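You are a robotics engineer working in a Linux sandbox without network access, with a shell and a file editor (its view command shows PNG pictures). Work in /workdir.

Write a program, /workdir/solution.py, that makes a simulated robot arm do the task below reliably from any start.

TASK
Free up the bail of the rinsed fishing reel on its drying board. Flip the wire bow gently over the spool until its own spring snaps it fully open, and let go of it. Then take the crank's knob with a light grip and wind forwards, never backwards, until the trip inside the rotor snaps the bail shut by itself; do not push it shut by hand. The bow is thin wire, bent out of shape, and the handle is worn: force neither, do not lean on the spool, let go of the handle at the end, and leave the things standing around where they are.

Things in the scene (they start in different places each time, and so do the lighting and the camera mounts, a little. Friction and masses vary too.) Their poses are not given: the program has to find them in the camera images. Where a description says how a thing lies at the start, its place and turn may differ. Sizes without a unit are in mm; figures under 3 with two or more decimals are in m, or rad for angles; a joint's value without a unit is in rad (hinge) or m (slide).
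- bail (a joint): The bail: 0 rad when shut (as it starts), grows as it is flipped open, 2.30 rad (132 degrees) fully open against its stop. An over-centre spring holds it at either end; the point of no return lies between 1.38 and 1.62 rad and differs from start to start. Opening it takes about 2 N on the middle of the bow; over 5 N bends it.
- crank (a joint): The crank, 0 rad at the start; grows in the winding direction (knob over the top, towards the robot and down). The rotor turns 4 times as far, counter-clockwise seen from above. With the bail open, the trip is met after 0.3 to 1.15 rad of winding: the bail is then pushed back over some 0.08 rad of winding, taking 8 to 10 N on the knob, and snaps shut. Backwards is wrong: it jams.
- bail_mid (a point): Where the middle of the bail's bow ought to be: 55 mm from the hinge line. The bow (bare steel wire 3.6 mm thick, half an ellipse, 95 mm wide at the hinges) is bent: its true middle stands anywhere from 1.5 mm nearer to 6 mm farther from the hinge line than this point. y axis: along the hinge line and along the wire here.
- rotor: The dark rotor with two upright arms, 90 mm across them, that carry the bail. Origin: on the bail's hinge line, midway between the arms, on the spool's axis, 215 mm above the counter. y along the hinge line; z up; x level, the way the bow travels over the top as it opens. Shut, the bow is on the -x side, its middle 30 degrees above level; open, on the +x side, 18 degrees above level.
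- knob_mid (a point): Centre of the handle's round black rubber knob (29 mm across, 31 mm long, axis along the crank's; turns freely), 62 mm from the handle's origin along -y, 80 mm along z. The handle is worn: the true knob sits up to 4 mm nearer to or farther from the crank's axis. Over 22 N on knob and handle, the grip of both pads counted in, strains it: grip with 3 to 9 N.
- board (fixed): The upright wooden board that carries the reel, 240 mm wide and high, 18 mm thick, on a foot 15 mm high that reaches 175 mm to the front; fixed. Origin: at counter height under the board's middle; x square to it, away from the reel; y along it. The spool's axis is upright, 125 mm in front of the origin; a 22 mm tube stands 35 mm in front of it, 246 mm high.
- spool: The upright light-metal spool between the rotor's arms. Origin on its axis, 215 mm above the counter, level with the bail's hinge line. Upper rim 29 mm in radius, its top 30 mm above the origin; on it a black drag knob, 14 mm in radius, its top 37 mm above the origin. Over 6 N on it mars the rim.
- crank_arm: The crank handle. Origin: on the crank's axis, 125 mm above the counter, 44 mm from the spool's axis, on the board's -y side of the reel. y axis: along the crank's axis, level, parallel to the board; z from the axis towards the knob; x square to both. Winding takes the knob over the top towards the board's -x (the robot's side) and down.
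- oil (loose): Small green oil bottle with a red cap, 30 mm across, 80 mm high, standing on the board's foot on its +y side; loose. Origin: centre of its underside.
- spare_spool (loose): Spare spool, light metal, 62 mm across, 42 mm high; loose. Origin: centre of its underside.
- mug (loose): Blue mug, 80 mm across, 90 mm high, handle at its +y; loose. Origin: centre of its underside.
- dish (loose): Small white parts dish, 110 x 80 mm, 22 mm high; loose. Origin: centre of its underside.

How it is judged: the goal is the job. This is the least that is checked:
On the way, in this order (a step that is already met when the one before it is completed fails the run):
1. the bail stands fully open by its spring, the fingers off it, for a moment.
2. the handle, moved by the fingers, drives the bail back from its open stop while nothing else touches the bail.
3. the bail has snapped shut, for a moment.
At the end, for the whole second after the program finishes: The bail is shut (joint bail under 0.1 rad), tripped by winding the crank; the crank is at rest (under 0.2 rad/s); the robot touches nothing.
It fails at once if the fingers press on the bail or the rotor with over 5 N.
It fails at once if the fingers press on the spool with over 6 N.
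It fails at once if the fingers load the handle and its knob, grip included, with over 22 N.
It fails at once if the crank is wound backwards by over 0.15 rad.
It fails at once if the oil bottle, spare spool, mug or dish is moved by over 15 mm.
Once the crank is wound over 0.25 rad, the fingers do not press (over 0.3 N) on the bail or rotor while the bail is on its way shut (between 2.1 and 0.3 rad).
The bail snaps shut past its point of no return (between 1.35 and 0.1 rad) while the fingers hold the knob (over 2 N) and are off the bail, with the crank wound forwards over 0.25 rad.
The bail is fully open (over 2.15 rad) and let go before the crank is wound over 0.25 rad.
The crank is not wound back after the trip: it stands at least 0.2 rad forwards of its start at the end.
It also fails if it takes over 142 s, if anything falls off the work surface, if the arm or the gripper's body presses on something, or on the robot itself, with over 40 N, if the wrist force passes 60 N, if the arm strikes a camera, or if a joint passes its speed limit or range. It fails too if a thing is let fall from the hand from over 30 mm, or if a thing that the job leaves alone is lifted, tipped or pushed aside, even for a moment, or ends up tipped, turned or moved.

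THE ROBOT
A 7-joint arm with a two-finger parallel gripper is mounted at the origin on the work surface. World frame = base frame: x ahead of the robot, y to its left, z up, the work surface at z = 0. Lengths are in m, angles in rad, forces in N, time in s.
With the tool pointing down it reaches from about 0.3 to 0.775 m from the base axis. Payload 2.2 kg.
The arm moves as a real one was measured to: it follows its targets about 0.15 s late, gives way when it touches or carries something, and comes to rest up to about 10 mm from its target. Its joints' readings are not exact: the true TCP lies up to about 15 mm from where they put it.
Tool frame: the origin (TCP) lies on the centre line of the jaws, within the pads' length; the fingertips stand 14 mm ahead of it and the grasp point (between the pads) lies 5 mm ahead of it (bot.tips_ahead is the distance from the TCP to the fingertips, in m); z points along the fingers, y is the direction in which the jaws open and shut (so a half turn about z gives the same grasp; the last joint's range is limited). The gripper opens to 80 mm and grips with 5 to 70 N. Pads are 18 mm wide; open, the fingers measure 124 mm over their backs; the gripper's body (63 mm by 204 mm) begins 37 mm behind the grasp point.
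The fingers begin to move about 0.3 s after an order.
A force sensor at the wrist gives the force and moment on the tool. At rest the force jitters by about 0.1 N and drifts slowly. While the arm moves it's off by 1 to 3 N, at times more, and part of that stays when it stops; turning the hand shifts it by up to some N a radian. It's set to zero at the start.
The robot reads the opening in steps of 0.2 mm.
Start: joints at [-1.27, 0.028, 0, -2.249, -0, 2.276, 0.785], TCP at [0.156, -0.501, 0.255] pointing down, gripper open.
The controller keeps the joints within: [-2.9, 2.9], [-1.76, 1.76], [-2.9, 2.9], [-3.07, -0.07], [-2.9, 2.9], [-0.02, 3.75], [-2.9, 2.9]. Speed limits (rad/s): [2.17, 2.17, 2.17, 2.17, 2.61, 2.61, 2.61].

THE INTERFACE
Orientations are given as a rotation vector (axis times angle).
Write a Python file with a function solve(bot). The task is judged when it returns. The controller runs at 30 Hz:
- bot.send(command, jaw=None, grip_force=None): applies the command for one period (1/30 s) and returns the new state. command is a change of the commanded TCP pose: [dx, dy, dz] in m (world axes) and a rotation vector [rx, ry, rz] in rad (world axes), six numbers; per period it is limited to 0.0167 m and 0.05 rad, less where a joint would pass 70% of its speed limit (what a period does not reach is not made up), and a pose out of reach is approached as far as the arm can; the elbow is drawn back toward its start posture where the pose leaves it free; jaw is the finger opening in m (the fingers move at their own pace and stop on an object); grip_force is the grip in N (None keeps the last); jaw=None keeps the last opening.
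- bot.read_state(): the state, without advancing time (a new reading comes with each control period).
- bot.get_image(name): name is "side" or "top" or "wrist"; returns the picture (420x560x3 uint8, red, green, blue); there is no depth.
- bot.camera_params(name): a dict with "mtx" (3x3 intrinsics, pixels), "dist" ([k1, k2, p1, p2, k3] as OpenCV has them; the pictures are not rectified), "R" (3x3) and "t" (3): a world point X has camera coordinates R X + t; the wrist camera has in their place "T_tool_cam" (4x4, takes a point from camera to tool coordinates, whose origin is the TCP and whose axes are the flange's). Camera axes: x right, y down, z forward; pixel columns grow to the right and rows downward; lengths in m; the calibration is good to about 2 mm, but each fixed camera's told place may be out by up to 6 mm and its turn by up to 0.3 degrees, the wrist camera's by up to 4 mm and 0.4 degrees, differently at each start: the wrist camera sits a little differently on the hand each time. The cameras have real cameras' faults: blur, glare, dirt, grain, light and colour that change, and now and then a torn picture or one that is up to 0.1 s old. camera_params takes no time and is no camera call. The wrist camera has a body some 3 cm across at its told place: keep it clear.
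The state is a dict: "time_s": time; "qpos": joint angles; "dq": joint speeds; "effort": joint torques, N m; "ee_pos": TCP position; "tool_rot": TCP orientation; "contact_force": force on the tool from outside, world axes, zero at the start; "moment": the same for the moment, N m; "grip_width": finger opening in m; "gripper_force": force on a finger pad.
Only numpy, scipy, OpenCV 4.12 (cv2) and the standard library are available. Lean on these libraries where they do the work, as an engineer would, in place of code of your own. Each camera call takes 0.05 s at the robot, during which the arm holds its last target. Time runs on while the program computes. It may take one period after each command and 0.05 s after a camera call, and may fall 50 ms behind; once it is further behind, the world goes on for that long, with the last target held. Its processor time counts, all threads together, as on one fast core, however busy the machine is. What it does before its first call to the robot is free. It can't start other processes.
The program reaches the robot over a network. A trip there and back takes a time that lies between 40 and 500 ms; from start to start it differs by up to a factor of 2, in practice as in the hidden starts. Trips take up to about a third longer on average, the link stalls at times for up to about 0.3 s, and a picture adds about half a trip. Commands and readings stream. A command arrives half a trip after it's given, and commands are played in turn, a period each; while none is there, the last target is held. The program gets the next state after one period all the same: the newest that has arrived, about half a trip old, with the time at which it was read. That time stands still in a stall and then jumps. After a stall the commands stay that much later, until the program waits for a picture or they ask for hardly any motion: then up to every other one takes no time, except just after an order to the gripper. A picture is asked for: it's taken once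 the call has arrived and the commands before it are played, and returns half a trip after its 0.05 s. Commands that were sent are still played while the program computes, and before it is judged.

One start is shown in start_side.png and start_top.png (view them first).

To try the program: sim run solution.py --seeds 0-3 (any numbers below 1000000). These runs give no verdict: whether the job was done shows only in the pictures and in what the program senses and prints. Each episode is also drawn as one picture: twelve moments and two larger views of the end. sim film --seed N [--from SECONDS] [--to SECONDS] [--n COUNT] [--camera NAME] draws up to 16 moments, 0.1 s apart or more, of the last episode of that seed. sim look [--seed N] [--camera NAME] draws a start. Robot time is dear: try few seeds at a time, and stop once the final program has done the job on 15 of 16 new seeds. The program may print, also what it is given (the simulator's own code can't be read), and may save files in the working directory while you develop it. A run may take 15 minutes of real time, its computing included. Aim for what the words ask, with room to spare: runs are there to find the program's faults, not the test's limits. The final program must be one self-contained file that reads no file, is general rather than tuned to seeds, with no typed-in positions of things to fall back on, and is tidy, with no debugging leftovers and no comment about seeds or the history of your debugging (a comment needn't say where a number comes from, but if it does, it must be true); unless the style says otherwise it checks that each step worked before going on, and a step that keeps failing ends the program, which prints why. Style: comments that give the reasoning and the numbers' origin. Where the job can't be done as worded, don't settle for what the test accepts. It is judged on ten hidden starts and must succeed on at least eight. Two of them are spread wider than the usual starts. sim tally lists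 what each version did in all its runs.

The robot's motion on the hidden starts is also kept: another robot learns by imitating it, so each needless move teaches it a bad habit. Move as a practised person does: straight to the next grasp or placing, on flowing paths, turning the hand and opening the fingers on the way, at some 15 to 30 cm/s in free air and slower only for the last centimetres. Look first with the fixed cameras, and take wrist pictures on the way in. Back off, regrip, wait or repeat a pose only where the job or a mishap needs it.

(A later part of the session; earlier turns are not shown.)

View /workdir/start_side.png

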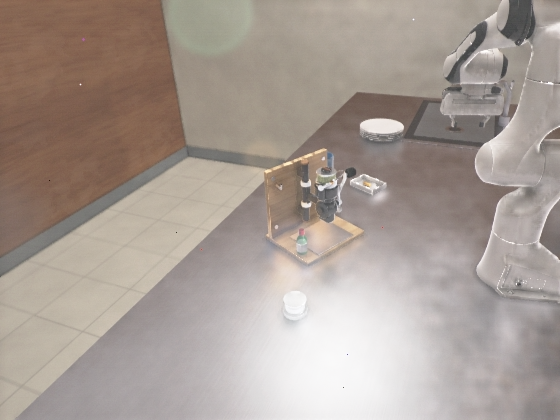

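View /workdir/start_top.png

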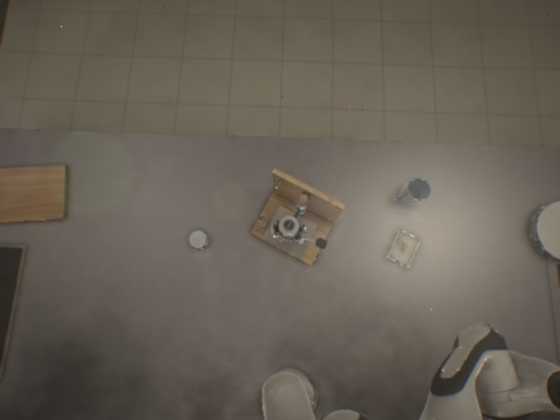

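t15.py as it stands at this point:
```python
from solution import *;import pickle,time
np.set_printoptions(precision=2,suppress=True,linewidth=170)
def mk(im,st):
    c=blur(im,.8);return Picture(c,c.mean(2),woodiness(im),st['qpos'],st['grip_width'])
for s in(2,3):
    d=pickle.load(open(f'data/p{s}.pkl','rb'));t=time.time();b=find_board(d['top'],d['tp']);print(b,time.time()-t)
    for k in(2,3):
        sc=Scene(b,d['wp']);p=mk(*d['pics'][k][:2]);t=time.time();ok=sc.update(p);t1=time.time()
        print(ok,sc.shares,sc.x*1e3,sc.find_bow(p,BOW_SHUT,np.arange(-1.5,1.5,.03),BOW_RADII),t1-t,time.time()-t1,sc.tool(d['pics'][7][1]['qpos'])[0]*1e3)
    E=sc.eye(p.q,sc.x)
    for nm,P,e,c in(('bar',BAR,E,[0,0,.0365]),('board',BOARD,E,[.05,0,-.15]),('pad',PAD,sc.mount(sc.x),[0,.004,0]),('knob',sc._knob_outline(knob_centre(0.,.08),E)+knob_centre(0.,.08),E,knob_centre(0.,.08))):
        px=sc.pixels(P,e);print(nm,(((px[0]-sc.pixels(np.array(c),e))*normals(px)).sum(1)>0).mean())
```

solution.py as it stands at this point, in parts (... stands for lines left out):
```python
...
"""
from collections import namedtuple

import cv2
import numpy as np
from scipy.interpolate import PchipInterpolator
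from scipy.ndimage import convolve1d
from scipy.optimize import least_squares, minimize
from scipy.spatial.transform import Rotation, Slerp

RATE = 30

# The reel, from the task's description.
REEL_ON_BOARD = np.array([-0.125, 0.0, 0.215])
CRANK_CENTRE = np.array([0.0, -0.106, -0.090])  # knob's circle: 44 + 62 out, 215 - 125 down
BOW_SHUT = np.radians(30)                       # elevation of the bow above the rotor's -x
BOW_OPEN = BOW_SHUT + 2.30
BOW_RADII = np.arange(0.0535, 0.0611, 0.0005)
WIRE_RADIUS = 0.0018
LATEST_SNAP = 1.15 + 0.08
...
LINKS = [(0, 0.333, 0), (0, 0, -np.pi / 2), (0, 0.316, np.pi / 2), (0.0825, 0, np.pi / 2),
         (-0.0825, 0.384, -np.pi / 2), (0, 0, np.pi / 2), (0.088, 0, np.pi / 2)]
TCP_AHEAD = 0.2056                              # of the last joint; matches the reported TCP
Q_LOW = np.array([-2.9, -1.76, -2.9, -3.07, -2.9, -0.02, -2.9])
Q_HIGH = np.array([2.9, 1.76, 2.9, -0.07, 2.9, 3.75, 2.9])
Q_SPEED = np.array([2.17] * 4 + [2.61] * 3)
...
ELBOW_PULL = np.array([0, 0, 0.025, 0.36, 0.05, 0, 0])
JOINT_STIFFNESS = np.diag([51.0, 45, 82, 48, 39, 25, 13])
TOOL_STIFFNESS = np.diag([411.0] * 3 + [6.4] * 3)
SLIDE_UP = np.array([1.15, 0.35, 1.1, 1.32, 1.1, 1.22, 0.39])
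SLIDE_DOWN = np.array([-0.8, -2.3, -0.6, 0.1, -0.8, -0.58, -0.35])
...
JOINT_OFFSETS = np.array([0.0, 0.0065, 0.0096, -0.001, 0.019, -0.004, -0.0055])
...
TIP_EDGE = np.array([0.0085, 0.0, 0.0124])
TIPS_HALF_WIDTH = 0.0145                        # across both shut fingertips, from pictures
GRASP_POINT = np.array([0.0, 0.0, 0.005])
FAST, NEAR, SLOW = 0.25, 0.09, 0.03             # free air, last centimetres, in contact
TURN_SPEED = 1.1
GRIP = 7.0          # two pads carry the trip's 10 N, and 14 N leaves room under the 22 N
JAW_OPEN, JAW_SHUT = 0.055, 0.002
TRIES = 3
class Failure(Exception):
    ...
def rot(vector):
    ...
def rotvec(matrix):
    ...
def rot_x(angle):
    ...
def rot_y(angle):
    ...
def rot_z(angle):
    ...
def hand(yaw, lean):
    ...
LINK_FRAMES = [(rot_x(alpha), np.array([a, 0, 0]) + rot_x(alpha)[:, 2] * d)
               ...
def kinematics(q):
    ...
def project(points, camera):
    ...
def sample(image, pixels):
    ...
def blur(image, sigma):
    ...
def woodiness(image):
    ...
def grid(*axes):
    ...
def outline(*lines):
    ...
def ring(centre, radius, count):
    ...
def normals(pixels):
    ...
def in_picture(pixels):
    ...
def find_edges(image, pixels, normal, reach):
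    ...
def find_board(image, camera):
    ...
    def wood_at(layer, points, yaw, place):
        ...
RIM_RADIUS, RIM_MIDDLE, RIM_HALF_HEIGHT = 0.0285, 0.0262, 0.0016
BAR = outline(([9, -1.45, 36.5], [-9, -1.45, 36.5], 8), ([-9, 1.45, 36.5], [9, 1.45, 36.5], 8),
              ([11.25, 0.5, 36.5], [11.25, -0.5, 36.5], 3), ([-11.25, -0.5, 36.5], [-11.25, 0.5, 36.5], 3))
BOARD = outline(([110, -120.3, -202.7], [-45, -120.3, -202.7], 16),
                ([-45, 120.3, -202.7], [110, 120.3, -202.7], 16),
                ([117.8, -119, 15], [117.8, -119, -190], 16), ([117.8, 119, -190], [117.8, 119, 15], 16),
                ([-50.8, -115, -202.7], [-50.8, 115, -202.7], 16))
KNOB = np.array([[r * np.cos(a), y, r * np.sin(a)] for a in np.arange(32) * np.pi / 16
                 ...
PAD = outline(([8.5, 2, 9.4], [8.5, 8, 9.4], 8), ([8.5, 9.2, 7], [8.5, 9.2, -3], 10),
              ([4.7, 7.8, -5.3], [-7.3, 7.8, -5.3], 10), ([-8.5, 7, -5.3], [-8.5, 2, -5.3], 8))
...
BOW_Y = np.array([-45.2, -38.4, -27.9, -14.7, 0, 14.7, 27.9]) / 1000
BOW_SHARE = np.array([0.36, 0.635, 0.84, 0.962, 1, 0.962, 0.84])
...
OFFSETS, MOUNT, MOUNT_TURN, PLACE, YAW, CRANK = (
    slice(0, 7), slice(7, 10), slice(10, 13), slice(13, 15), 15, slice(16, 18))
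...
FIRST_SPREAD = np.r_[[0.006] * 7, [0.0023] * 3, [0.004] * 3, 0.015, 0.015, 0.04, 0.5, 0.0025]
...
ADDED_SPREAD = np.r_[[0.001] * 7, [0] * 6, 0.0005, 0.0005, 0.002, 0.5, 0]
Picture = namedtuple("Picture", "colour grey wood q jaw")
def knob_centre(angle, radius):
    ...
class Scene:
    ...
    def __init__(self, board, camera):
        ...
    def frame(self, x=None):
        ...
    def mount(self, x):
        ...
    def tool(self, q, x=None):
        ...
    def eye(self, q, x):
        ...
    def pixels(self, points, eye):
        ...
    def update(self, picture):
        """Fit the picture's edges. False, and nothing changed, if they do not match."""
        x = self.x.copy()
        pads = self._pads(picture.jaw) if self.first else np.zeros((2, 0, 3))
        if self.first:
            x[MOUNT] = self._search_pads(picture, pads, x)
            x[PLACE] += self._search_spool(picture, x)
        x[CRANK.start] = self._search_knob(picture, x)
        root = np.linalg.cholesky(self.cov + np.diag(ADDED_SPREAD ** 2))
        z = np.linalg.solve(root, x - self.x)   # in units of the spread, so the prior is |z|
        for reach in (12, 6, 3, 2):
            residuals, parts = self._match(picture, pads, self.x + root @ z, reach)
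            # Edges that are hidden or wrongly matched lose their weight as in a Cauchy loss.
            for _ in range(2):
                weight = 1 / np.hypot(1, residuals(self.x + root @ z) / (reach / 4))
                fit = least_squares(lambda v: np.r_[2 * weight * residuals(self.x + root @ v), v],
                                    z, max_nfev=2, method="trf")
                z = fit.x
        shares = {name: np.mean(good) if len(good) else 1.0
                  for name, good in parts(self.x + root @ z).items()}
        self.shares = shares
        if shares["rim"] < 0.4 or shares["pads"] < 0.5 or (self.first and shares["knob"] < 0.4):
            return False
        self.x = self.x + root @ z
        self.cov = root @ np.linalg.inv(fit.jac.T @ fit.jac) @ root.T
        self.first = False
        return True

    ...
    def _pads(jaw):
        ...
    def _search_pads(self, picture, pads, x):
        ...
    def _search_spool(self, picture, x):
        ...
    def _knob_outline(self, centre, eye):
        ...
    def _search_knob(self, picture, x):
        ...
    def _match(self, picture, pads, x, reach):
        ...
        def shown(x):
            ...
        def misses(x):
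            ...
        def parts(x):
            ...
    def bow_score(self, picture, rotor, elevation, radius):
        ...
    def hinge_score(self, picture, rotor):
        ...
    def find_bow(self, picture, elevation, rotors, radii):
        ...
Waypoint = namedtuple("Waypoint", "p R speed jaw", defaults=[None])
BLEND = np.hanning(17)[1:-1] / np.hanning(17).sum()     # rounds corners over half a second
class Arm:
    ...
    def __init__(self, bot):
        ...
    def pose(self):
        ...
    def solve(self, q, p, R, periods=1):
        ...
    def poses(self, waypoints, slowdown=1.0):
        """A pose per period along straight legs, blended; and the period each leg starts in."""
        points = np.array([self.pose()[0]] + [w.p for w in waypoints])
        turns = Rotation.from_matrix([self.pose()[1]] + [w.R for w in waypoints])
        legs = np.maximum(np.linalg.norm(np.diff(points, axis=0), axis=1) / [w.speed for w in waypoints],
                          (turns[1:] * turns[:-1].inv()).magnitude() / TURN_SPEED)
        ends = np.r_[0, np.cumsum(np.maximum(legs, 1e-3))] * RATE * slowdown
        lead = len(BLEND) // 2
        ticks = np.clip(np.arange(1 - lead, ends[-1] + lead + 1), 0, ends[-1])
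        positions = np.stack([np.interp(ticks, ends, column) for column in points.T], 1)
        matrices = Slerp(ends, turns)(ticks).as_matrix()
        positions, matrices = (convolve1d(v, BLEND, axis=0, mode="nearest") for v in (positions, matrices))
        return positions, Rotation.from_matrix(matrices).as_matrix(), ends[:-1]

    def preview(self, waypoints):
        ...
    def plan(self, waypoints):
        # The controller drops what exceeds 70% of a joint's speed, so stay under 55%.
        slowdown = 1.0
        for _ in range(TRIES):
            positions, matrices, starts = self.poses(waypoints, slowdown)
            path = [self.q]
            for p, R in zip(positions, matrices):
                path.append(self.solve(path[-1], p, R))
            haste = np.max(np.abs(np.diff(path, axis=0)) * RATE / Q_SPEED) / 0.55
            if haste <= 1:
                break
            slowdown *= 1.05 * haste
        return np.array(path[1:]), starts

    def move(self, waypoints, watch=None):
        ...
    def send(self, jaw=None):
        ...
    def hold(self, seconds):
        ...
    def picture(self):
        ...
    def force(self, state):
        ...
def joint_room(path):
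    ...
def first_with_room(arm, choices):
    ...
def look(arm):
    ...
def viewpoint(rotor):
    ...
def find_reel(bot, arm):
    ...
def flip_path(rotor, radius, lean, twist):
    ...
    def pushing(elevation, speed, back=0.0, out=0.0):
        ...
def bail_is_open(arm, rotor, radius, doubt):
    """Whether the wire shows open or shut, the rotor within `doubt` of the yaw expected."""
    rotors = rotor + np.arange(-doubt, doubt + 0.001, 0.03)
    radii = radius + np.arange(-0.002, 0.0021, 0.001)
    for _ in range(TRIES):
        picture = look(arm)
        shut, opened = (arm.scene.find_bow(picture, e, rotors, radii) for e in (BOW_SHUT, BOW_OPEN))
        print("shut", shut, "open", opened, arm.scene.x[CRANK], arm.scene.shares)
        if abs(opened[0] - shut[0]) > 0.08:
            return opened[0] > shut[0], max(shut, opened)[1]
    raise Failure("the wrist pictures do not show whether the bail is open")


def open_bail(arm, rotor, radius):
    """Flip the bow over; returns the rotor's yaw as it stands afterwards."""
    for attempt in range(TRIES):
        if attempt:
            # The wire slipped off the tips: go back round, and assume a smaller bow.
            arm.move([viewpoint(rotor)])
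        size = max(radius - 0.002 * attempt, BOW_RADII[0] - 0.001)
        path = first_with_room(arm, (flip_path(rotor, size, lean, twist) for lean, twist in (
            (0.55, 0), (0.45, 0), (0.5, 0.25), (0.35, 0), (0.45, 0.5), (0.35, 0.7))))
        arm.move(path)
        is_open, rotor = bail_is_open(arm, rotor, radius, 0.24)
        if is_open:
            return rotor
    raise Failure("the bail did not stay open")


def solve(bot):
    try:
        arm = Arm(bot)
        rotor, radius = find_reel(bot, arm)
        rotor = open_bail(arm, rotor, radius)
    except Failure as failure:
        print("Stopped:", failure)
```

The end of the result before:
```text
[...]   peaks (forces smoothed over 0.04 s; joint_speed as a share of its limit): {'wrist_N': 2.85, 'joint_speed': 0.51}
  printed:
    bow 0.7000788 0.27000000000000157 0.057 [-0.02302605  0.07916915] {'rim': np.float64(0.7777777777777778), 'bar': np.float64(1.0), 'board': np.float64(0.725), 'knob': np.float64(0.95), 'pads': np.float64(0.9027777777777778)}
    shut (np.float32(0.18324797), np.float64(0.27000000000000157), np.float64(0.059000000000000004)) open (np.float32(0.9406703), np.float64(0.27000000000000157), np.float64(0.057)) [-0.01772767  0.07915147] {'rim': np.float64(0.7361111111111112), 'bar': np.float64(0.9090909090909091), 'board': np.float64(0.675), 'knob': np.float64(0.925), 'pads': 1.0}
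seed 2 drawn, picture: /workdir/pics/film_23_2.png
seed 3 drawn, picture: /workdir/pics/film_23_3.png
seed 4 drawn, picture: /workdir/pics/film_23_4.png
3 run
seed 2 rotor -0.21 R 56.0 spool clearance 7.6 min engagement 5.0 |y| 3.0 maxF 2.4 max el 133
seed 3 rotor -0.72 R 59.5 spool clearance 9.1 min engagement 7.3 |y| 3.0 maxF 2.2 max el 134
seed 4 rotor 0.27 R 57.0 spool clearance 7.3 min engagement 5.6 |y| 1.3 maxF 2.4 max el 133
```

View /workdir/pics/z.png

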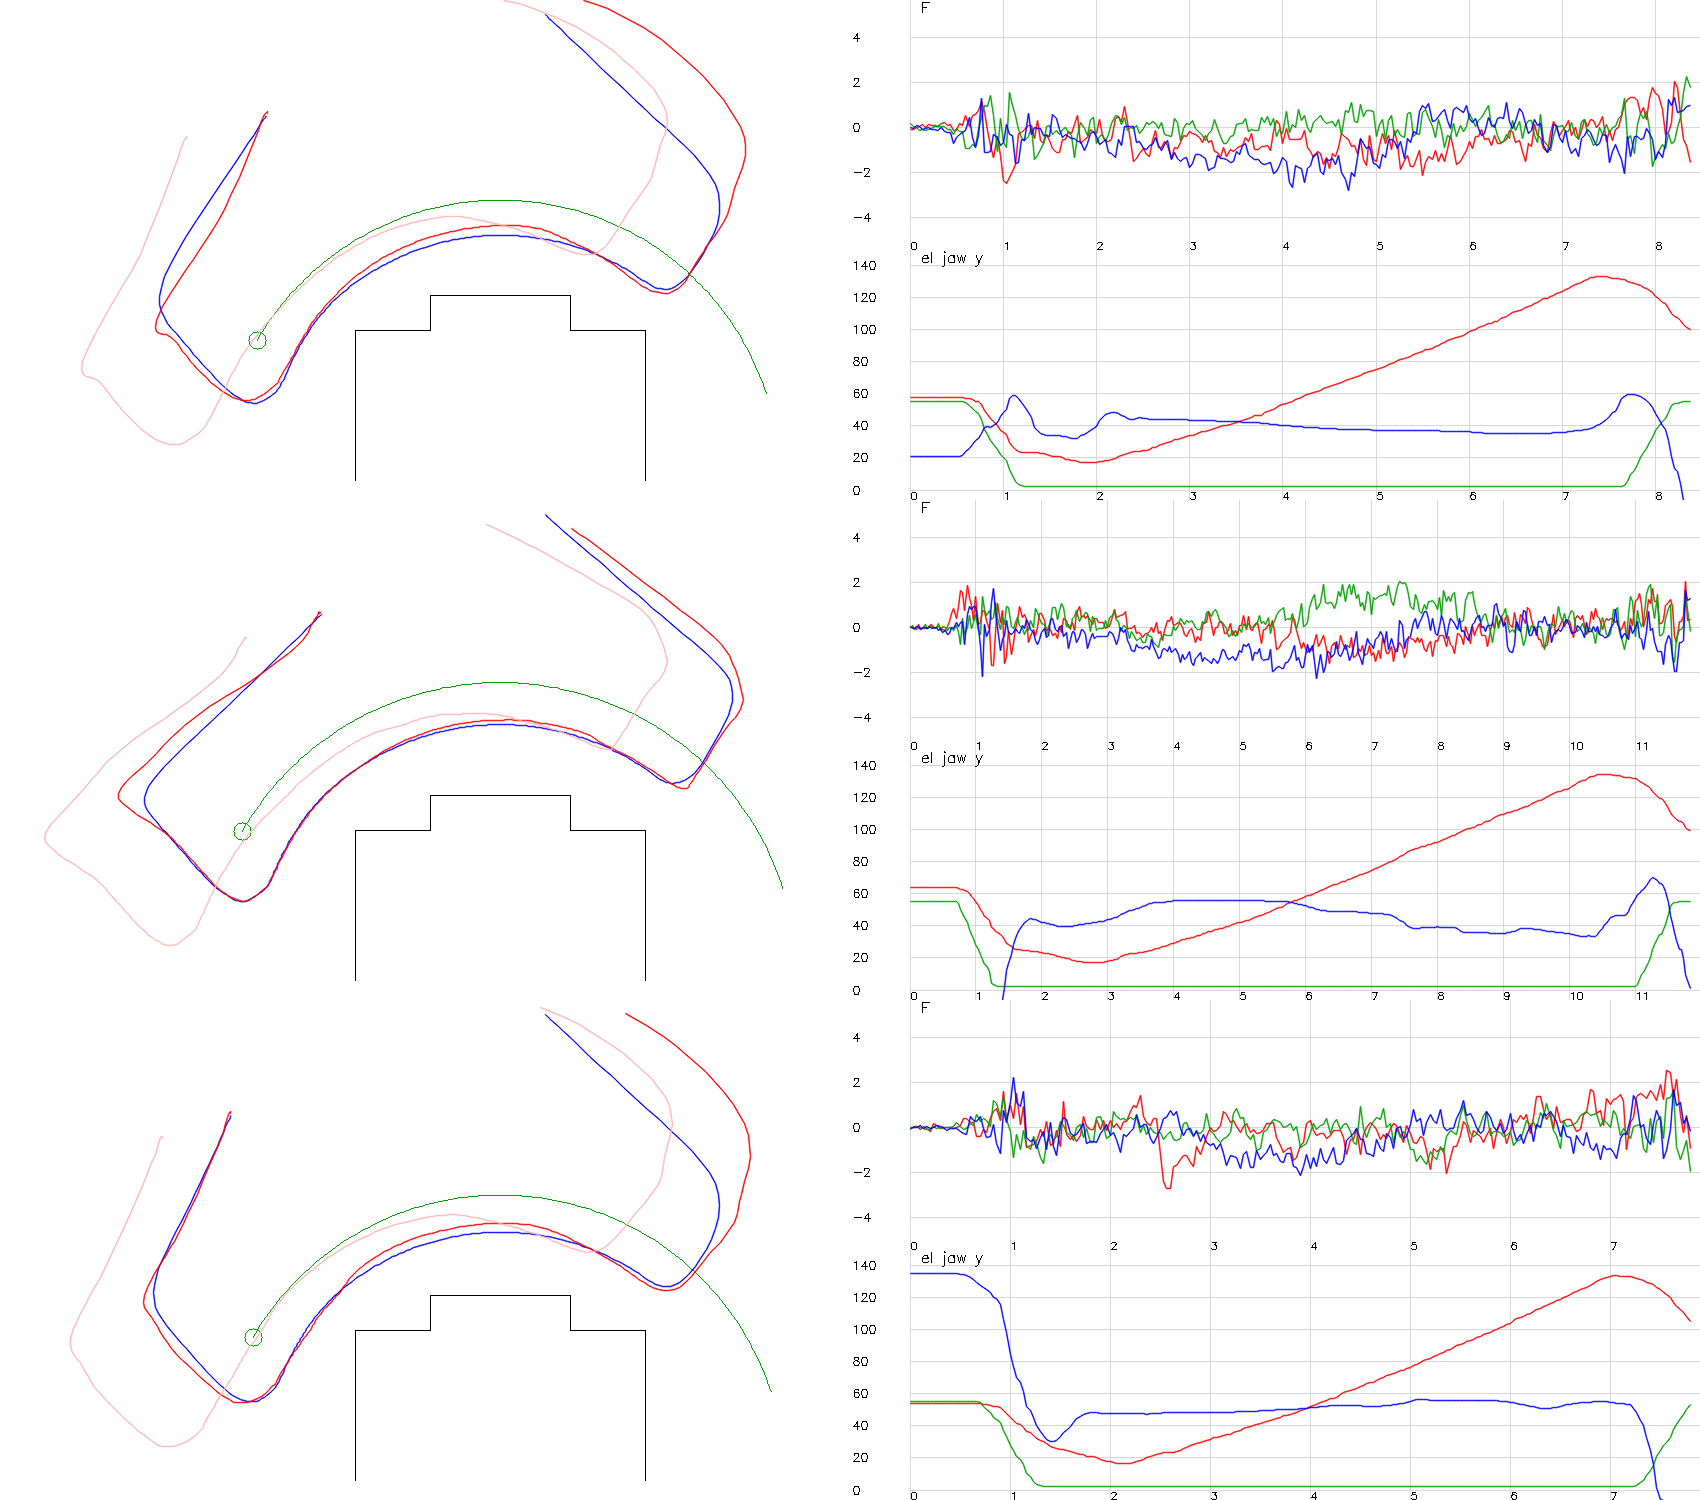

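```bash
cd /workdir; python3 - <<'E'
s=open('solution.py').read()
a=s.index("            # Edges that are hidden or wrongly");b=s.index("        shares = {name")
s=s[:a]+'''            slope = approx_fprime(z, lambda v: residuals(self.x + root @ v), 1e-4)
            misses = residuals(self.x + root @ z) - slope @ z
            # Gauss-Newton, reweighted for a Cauchy loss, so that hidden or wrongly matched
            # edges lose their say. A good edge is taken to be right to half a pixel.
            for _ in range(4):
                weight = 4 / (1 + ((misses + slope @ z) / (reach / 4)) ** 2)
                information = slope.T @ (weight[:, None] * slope) + np.eye(len(z))
                z = -np.linalg.solve(information, slope.T @ (weight * misses))
'''+s[b:]
s=s.replace("np.linalg.inv(fit.jac.T @ fit.jac)","np.linalg.inv(information)").replace("import least_squares, minimize","import approx_fprime, minimize")
s=s.replace("ends = np.r_[0, np.cumsum(np.maximum(legs, 1e-3))] * RATE * slowdown","ends = np.r_[0, np.cumsum(np.maximum(legs, 1e-3) * slowdown)] * RATE")
a=s.index("        slowdown = 1.0\n");b=s.index("        return np.array(path[1:]), starts")
s=s[:a]+'''        slowdown = np.ones(len(waypoints))
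        for _ in range(5):
            positions, matrices, starts = self.poses(waypoints, slowdown)
            path = [self.q]
            for p, R in zip(positions, matrices):
                path.append(self.solve(path[-1], p, R))
            haste = np.max(np.abs(np.diff(path, axis=0)) * RATE / Q_SPEED, axis=1) / 0.55
            if haste.max() <= 1:
                break
            legs = np.maximum(np.searchsorted(starts + len(BLEND) // 2, np.arange(len(haste))) - 1, 0)
            for leg in np.unique(legs[haste > 1]):
                slowdown[leg] *= 1.1 * haste[legs == leg].max()
'''+s[b:]
a=s.index("def solve(bot):")
s=s[:a]+'''def crank_paths(arm, winding):
    """Choices of (way to the knob, winding path), the best first.

    The jaws shut across the knob, and the wrist leans back as the knob goes down, so that
    a pad rather than friction drives it; how far is a matter of the joints' ranges. The
    wrist also leans sideways, towards the base, which keeps the elbow still.
    """
    start, radius = arm.scene.x[CRANK]
    origin, axes = arm.scene.frame()
    away = axes.T @ origin + knob_centre(start + winding, radius)
    bearing = np.arctan2(away[1], away[0])
    angles = start + np.linspace(0, winding, 17)
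    here = arm.pose()[0]

    def path(side, most):
        # side -1 puts the camera outside the reel. With +1 it hangs over the reel, and the
        # wrist then leans outwards far enough to keep it clear of the bow's swing.
        leans = np.clip(angles - 0.1, min(0.3, most), most)
        least = 0.3 if side > 0 else 0.0
        outward = np.clip(np.arctan(np.sin(leans) * np.tan(bearing)), least, 0.6)
        wind = []
        for angle, lean, out in zip(angles, leans, outward):
            R = rot_y(-lean) @ rot_x(out) @ hand(side * np.pi / 2, 0)
            # 1 mm outside the knob's middle, for room between the hand and the bow.
            wind.append(Waypoint(knob_centre(angle, radius) - [0, 0.001, 0] - R @ GRASP_POINT, R, SLOW))
        p, R = wind[0][:2]
        over = p - 0.055 * R[:, 2]
        reach = [Waypoint(np.r_[over[:2], max(over[2], 0.5 * (over[2] + here[2]))], R, FAST, JAW_OPEN),
                 Waypoint(p - 0.025 * R[:, 2], R, 0.15), Waypoint(p, R, 0.05)]
        return reach + wind[1:]

    sides = (-1, 1) if bearing < 0.3 else (1, -1)
    return (path(side, most) for most in (0.7, 0.55, 0.4, 0.25) for side in sides)


class TripWatch:
    """Feels the trip: 8 to 10 N against the winding, which then give way."""

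    def __init__(self, arm):
        self.arm = arm
        self.rest = arm.force(arm.state)
        self.forces, self.peak, self.time = [], 0.0, None
        self.result = None

    def angle(self, state):
        p, R = self.arm.scene.tool(state["qpos"])
        x, _, z = p + R @ GRASP_POINT - CRANK_CENTRE
        return np.arctan2(-x, z)

    def __call__(self, state):
        if state["time_s"] == self.time:
            return False
        self.time = state["time_s"]
        # Four readings are averaged, as single ones are 1 to 3 N off while the arm moves.
        self.forces.append(self.arm.force(state) - self.rest)
        force, angle = np.mean(self.forces[-4:], axis=0), self.angle(state)
        against = force @ [np.cos(angle), 0, np.sin(angle)]
        self.peak = max(self.peak, against)
        if np.linalg.norm(force) > 15:
            self.result = "jammed"
        elif state["grip_width"] < 0.022:
            self.result = "slipped"
        elif self.peak > 5.5 and against < 0.35 * self.peak:
            self.result = "tripped"
        return self.result is not None


def grip_knob(arm):
    """Shut the jaws; True once they rest on the 29 mm knob."""
    arm.send(0.015)
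    widths = []
    for _ in range(3 * RATE):
        arm.send()
        widths.append(arm.state["grip_width"])
        if len(widths) > 4 and 0.025 < widths[-1] < 0.034 and np.ptp(widths[-4:]) < 0.0005 \\
                and arm.state["gripper_force"] > 0.5 * GRIP:
            return True
        if widths[-1] < 0.022:
            break
    return False


def release_knob(arm):
    """Open the jaws, and lift to where the camera sees the reel."""
    arm.send(JAW_OPEN)
    for _ in range(2 * RATE):
        arm.send()
        if arm.state["grip_width"] > 0.033:
            break
    p, R = arm.pose()
    clear = p - 0.035 * R[:, 2]
    side = np.sign(R[1, 0])
    view = rot_y(-0.35) @ rot_x(0.15 if side > 0 else 0.0) @ hand(side * np.pi / 2, 0)
    arm.move([Waypoint(clear, R, NEAR), Waypoint(np.r_[clear[0], -0.1, max(clear[2], 0.04)], view, FAST),
              Waypoint(np.array([-0.06, -0.04, 0.11]), view, FAST)])


def shut_bail(arm, rotor, radius):
    """Wind until the trip has shut the bail."""
    first = arm.scene.x[CRANK.start]
    for _ in range(TRIES):
        # The arm gives about 1.5 mm per N, so under the trip's load its target has to run
        # 0.2 rad ahead of the crank; 0.15 rad more are to spare.
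        winding = max(first + LATEST_SNAP + 0.35 - arm.scene.x[CRANK.start], 0.5)
        path = first_with_room(arm, crank_paths(arm, winding))
        arm.move(path[:3])
        gripped = grip_knob(arm)
        watch = TripWatch(arm)
        if gripped:
            arm.move(path[3:], watch)
        print("wind", gripped, watch.result, watch.peak, watch.angle(arm.state) - first)
        arm.scene.x[CRANK.start] = watch.angle(dict(qpos=arm.q))
        release_knob(arm)
        is_open, found = bail_is_open(arm, lambda: rotor + 4 * (arm.scene.x[CRANK.start] - first), radius, 0.45)
        if not is_open:
            return
        if watch.result == "jammed":
            raise Failure("the crank does not turn without force")
    raise Failure("winding did not shut the bail")


def solve(bot):
    try:
        arm = Arm(bot)
        rotor, radius = find_reel(bot, arm)
        rotor = open_bail(arm, rotor, radius)
        shut_bail(arm, rotor, radius)
        print("Done: the bail was opened, and winding has tripped it shut.")
    except Failure as failure:
        print("Stopped:", failure)
'''
s=s.replace("    rotors = rotor + np.arange(-doubt, doubt + 0.001, 0.03)\n","").replace("        picture = look(arm)\n        shut,","        picture = look(arm)\n        rotors = rotor() + np.arange(-doubt, doubt + 0.001, 0.03)\n        shut,").replace("bail_is_open(arm, rotor, radius, 0.24)","bail_is_open(arm, lambda: rotor, radius, 0.24)")
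open('solution.py','w').write(s)
E
OMP_NUM_THREADS=1 python3 t15.py | grep True
cat > t16.py <<'E'
import solution as S;from solution import *
np.set_printoptions(precision=2,suppress=True,linewidth=190)
class Bot:
    def read_state(s):
        q=np.array([-1.27,.028,0,-2.249,0,2.276,.785]);p,R,_=kinematics(q);return dict(qpos=q,ee_pos=p,tool_rot=rotvec(R))
rng=np.random.default_rng(0)
for i in range(40):
    dist=rng.uniform(.55,.73);be=rng.uniform(-.3,.42);rel=rng.uniform(-.8,.3);rotor=rng.uniform(-.85,.45);phi=rng.uniform(-.35,.3)
    psi=be+rel;xy=dist*np.array([np.cos(be),np.sin(be)])-.125*np.array([np.cos(psi),np.sin(psi)])
    arm=Arm(Bot());arm.scene=Scene(np.r_[xy,psi],None);arm.scene.x[16]=phi
    arm.q=arm.plan([viewpoint(-.3)])[0][-1]
    opts=((0.55, 0), (0.45, 0), (0.5, 0.25), (0.35, 0), (0.45, 0.5), (0.35, 0.7));ch=[flip_path(rotor,.056,*o) for o in opts]
    try:
        p=first_with_room(arm,ch);k=[c is p for c in ch].index(True);Q=arm.plan(p)[0];arm.q=Q[-1]
        ch=list(crank_paths(arm,1.58));p=first_with_room(arm,ch);j=[c is p for c in ch].index(True);Q2=arm.plan(p[:3])[0];arm.q=Q2[-1];Q3=arm.plan(p[3:])[0]
        print(np.array([dist,rel,rotor,phi]),opts[k],'%.2f %.1fs'%(joint_room(Q),len(Q)/30),np.ptp(Q,axis=0)[[0,4]],'| side',int(np.sign(p[0].R[1,0])),(.7,.55,.4,.25)[j//2],'%.2f %.1f %.1fs'%(joint_room(Q3),len(Q2)/30,len(Q3)/30),np.ptp(Q3,axis=0)[[0,4]],Q3[-1])
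    except Failure as e: print(np.array([dist,rel,rotor,phi]),e)
E
OMP_NUM_THREADS=1 python3 t16.py
```

```text
True {'rim': np.float64(0.875), 'bar': np.float64(0.9090909090909091), 'board': np.float64(0.6375), 'knob': np.float64(0.95), 'pads': np.float64(0.9722222222222222)} [ -0.4    7.62   9.55  -2.26  18.07  -6.93  -5.44   2.53  -0.25  -0.77   4.05  -1.42  -4.21 550.78  98.1   16.23  96.84  83.53] (np.float32(0.6723108), np.float64(-0.20999999999999885), np.float64(0.056)) 0.04456186294555664 0.06370282173156738 [-40.46   2.21  84.26]
True {'rim': np.float64(0.9166666666666666), 'bar': np.float64(1.0), 'board': np.float64(0.85), 'knob': np.float64(0.975), 'pads': np.float64(1.0)} [ -0.36   7.38   9.73  -2.07  18.28  -5.91  -6.14   2.46  -0.21  -0.77   4.81  -0.55  -4.58 551.46  98.27  14.33  98.96  83.84] (np.float32(0.6432829), np.float64(-0.20999999999999885), np.float64(0.056)) 0.04381275177001953 0.06218552589416504 [-40.93   2.16  84.62]
True {'rim': np.float64(0.75), 'bar': np.float64(1.0), 'board': np.float64(0.5875), 'knob': np.float64(0.925), 'pads': np.float64(0.9722222222222222)} [  -0.67    6.42    9.05   -1.     18.56   -6.29   -5.49   -0.96   -0.63    1.29   -2.56   -2.08   -3.5   544.71  -32.35 -315.46 -200.69   81.94] (np.float32(0.5952138), np.float64(-0.7199999999999993), np.float64(0.061000000000000006)) 0.039972782135009766 0.0620114803314209 [-42.88  -4.58  85.52]
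True {'rim': np.float64(0.8194444444444444), 'bar': np.float64(1.0), 'board': np.float64(0.7125), 'knob': np.float64(0.975), 'pads': np.float64(1.0)} [  -0.53    8.29    9.51   -3.44   18.96   -3.31   -5.22   -1.18   -0.47    1.     -2.52    1.39   -2.06  544.66  -32.58 -320.24 -201.73   80.23] (np.float32(0.61954635), np.float64(-0.6599999999999993), np.float64(0.059500000000000004)) 0.03943681716918945 0.06160140037536621 [-43.39  -4.34  83.81]
[ 0.66 -0.75 -0.83  0.18] (0.45, 0.5) 0.31 7.0s [0.74 1.17] | side 1 0.25 0.27 3.6 4.7s [0.21 0.09] [-0.04  0.15  0.09 -2.79  0.1   3.34 -0.02]
[ 0.71  0.   -0.14  0.26] (0.55, 0) 0.42 7.0s [0.52 0.63] | side -1 0.55 0.26 2.7 4.8s [0.82 0.81] [-0.68  0.41  0.6  -2.59  0.2   3.49  1.82]
[ 0.7   0.14 -0.81  0.12] (0.55, 0) 0.52 7.5s [0.34 1.1 ] | side -1 0.7 0.65 2.1 5.1s [0.5  1.93] [-0.5   0.28 -0.02 -2.34  2.13  2.87 -0.09]
[ 0.58 -0.2  -0.46 -0.08] (0.55, 0) 0.20 6.7s [0.51 0.47] | side 1 0.4 0.14 3.5 4.7s [0.46 1.06] [ 0.97 -0.16 -0.74 -2.84  1.59  2.99 -2.32]
[ 0.56 -0.06 -0.01  0.05] (0.35, 0) 0.06 6.6s [0.23 0.21] | side 1 0.55 0.04 3.1 4.7s [0.7  1.25] [ 0.57 -0.21 -1.09 -2.84  1.76  2.89 -2.86]
[0.62 0.28 0.04 0.07] (0.55, 0) 0.23 6.9s [0.69 0.99] | side -1 0.7 0.53 2.9 4.8s [0.15 1.53] [ 0.02  0.16  0.05 -2.52  1.89  2.74 -0.08]
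[ 0.67 -0.65  0.09 -0.01] (0.55, 0) 0.53 6.8s [0.41 1.12] | side 1 0.4 0.34 3.0 4.8s [1.01 1.91] [ 1.15  0.25 -0.88 -2.51  2.2   3.07 -2.04]
[ 0.61  0.18  0.36 -0.12] (0.55, 0) 0.23 7.3s [0.69 0.97] | side -1 0.7 0.43 3.1 4.9s [0.13 1.74] [-0.19  0.05 -0.07 -2.61  2.05  2.8  -0.11]
[ 0.65 -0.15 -0.41 -0.1 ] (0.55, 0) 0.36 6.7s [0.63 0.75] | side -1 0.55 0.18 2.5 6.6s [0.85 0.74] [ 0.04  0.14 -0.34 -2.87 -0.22  3.57  2.5 ]
[ 0.71 -0.11 -0.74  0.19] (0.55, 0) 0.37 7.2s [0.39 1.16] | side -1 0.55 0.22 2.2 4.7s [0.4  0.32] [-0.52  0.31  0.21 -2.67  0.05  3.53  2.21]
[ 0.69  0.16 -0.77 -0.13] (0.55, 0) 0.48 7.4s [0.46 1.05] | side -1 0.7 0.65 2.1 5.0s [0.4  1.83] [-0.51  0.23  0.15 -2.37  2.02  2.9  -0.01]
[ 0.58  0.08 -0.55 -0.32] (0.45, 0) 0.12 6.7s [0.3  0.32] | side -1 0.7 0.27 2.3 5.4s [0.58 1.99] [-0.09 -0.09 -0.15 -2.73  2.25  2.88 -0.19]
[ 0.62 -0.7  -0.1  -0.16] (0.55, 0) 0.33 6.6s [0.4  1.13] | side 1 0.25 0.13 2.9 4.7s [0.79 0.24] [ 0.81 -0.07 -0.82 -2.94  0.16  3.29 -0.15]
[ 0.67  0.24 -0.38 -0.28] (0.55, 0) 0.28 6.8s [0.36 0.22] | side -1 0.7 0.65 2.5 4.8s [0.33 1.58] [-0.68  0.18  0.25 -2.41  1.82  2.86  0.08]
[ 0.66 -0.32  0.39 -0.03] (0.55, 0) 0.27 7.3s [0.63 0.18] | side -1 0.55 0.14 3.2 5.4s [0.54 0.36] [ 0.43  0.15 -0.18 -2.89 -0.09  3.61  2.62]
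[ 0.63  0.29  0.38 -0.05] (0.55, 0) 0.36 7.4s [0.51 1.14] | side -1 0.7 0.56 3.2 4.8s [0.19 1.47] [-0.29  0.15  0.09 -2.5   1.81  2.75 -0.02]
[ 0.69 -0.22  0.17 -0.08] (0.55, 0) 0.33 7.0s [0.45 0.3 ] | side -1 0.55 0.22 3.0 5.5s [0.48 0.35] [-0.27  0.18  0.22 -2.79  0.11  3.53  2.32]
[ 0.68  0.23 -0.7   0.12] (0.55, 0) 0.39 7.4s [0.75 0.86] | side -1 0.7 0.67 2.2 4.8s [0.34 1.71] [-0.23  0.28  0.17 -2.35  1.96  2.85 -0.06]
[ 0.72 -0.78  0.27  0.29] (0.55, 0) 0.42 7.3s [0.54 1.1 ] | side 1 0.25 0.43 2.8 4.7s [0.08 0.13] [ 0.52  0.27  0.   -2.61  0.01  3.3   0.07]
[0.72 0.27 0.31 0.18] (0.55, 0) 0.62 7.6s [0.54 1.12] | side -1 0.7 0.36 3.1 4.8s [1.09 1.06] [-1.49  0.71  0.95 -2.43  0.16  3.39  1.29]
[ 0.64  0.08  0.35 -0.18] (0.55, 0) 0.26 7.4s [0.81 0.92] | side -1 0.7 0.45 3.1 5.2s [0.09 2.04] [-0.29  0.07 -0.07 -2.55  2.26  2.89 -0.16]
[ 0.65  0.22 -0.8   0.13] (0.55, 0) 0.30 7.2s [0.67 0.6 ] | side -1 0.7 0.58 2.1 4.8s [0.12 1.7 ] [-0.35  0.21  0.06 -2.46  2.    2.8  -0.11]
[ 0.66 -0.01 -0.83  0.14] (0.55, 0) 0.44 7.3s [0.46 1.07] | side -1 0.7 0.36 2.1 5.7s [0.46 2.39] [-0.06  0.19 -0.4  -2.49  2.53  2.87 -0.28]
[ 0.64 -0.73  0.24 -0.31] (0.55, 0) 0.47 6.9s [0.66 1.  ] | side 1 0.4 0.13 2.9 5.2s [0.59 0.48] [ 0.86  0.04 -0.39 -2.94 -0.08  3.57  0.04]
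[ 0.61  0.26 -0.12 -0.18] (0.55, 0) 0.15 6.6s [0.6  0.71] | side -1 0.7 0.50 2.7 4.8s [0.1  1.51] [-0.34  0.08  0.01 -2.56  1.85  2.76 -0.01]
[ 0.59 -0.55 -0.69 -0.16] (0.55, 0) 0.15 6.9s [0.91 0.94] | side 1 0.25 0.06 3.5 4.7s [0.75 0.39] [ 1.33 -0.23 -0.86 -3.01  0.66  3.28 -0.83]
[ 0.66  0.09 -0.12 -0.16] (0.55, 0) 0.23 6.8s [0.35 0.26] | side -1 0.7 0.51 2.7 5.2s [0.13 2.02] [-0.06  0.12 -0.06 -2.5   2.23  2.89 -0.13]
[ 0.62 -0.11  0.4  -0.11] (0.55, 0) 0.16 7.3s [0.91 0.62] | side -1 0.55 0.13 3.2 6.1s [1.07 0.97] [ 0.56  0.11 -0.61 -2.93 -0.41  3.61  2.56]
[ 0.65  0.13 -0.66 -0.09] (0.55, 0) 0.30 7.0s [0.67 0.56] | side -1 0.7 0.52 2.2 5.0s [0.09 1.91] [-0.1   0.13 -0.02 -2.5   2.15  2.86 -0.12]
[ 0.71  0.1  -0.31  0.19] (0.55, 0) 0.43 7.0s [0.49 0.76] | side -1 0.7 0.52 2.5 5.5s [1.01 2.01] [-0.29  0.32 -0.18 -2.3   2.2   2.87 -0.06]
[ 0.55 -0.71 -0.   -0.17] the reel stands where the arm's joints cannot follow it
[ 0.68 -0.66  0.27 -0.31] (0.55, 0) 0.53 7.1s [0.61 1.06] | side 1 0.4 0.35 3.0 4.8s [0.81 1.88] [ 1.25  0.14 -0.59 -2.48  2.17  3.19 -2.08]
[ 0.62 -0.26  0.42  0.15] (0.55, 0) 0.13 7.2s [0.67 0.23] | side -1 0.4 0.11 3.2 4.7s [0.25 0.17] [-0.04  0.07 -0.1  -2.95 -0.06  3.43  2.52]
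[ 0.61  0.15  0.3  -0.02] (0.55, 0) 0.18 7.2s [0.72 0.86] | side -1 0.7 0.41 3.1 5.0s [0.17 1.85] [-0.32  0.06 -0.08 -2.62  2.15  2.8  -0.18]
[ 0.61 -0.45 -0.61  0.22] (0.55, 0) 0.38 6.9s [0.81 0.8 ] | side 1 0.25 0.15 3.4 4.7s [0.44 1.32] [ 0.99  0.04 -0.44 -2.74  1.68  3.02 -1.89]
[0.7  0.25 0.35 0.14] (0.55, 0) 0.55 7.5s [0.59 1.15] | side -1 0.7 0.72 3.1 4.8s [0.51 1.6 ] [-0.38  0.33  0.29 -2.29  1.88  2.88 -0.02]
[ 0.7  -0.64  0.02  0.11] (0.55, 0) 0.49 6.8s [0.41 1.13] | side 1 0.55 0.36 3.2 7.3s [1.73 2.15] [ 1.43  0.71 -1.25 -2.54  2.36  2.67 -1.95]
[ 0.58  0.2  -0.12  0.03] (0.35, 0) 0.15 6.6s [0.27 0.37] | side -1 0.7 0.37 2.7 4.8s [0.21 1.7 ] [-0.25  0.04 -0.12 -2.67  2.05  2.75 -0.17]
[ 0.58 -0.22 -0.73  0.29] (0.55, 0) 0.33 7.0s [0.58 0.71] | side 1 0.25 0.16 3.5 4.7s [0.13 1.  ] [ 0.34 -0.   -0.35 -2.8   1.38  2.88 -2.03]
[0.65 0.05 0.42 0.03] (0.55, 0) 0.32 7.5s [0.78 1.  ] | side -1 0.7 0.48 3.2 5.4s [0.2  2.19] [-0.31  0.15 -0.19 -2.51  2.39  2.87 -0.24]
```

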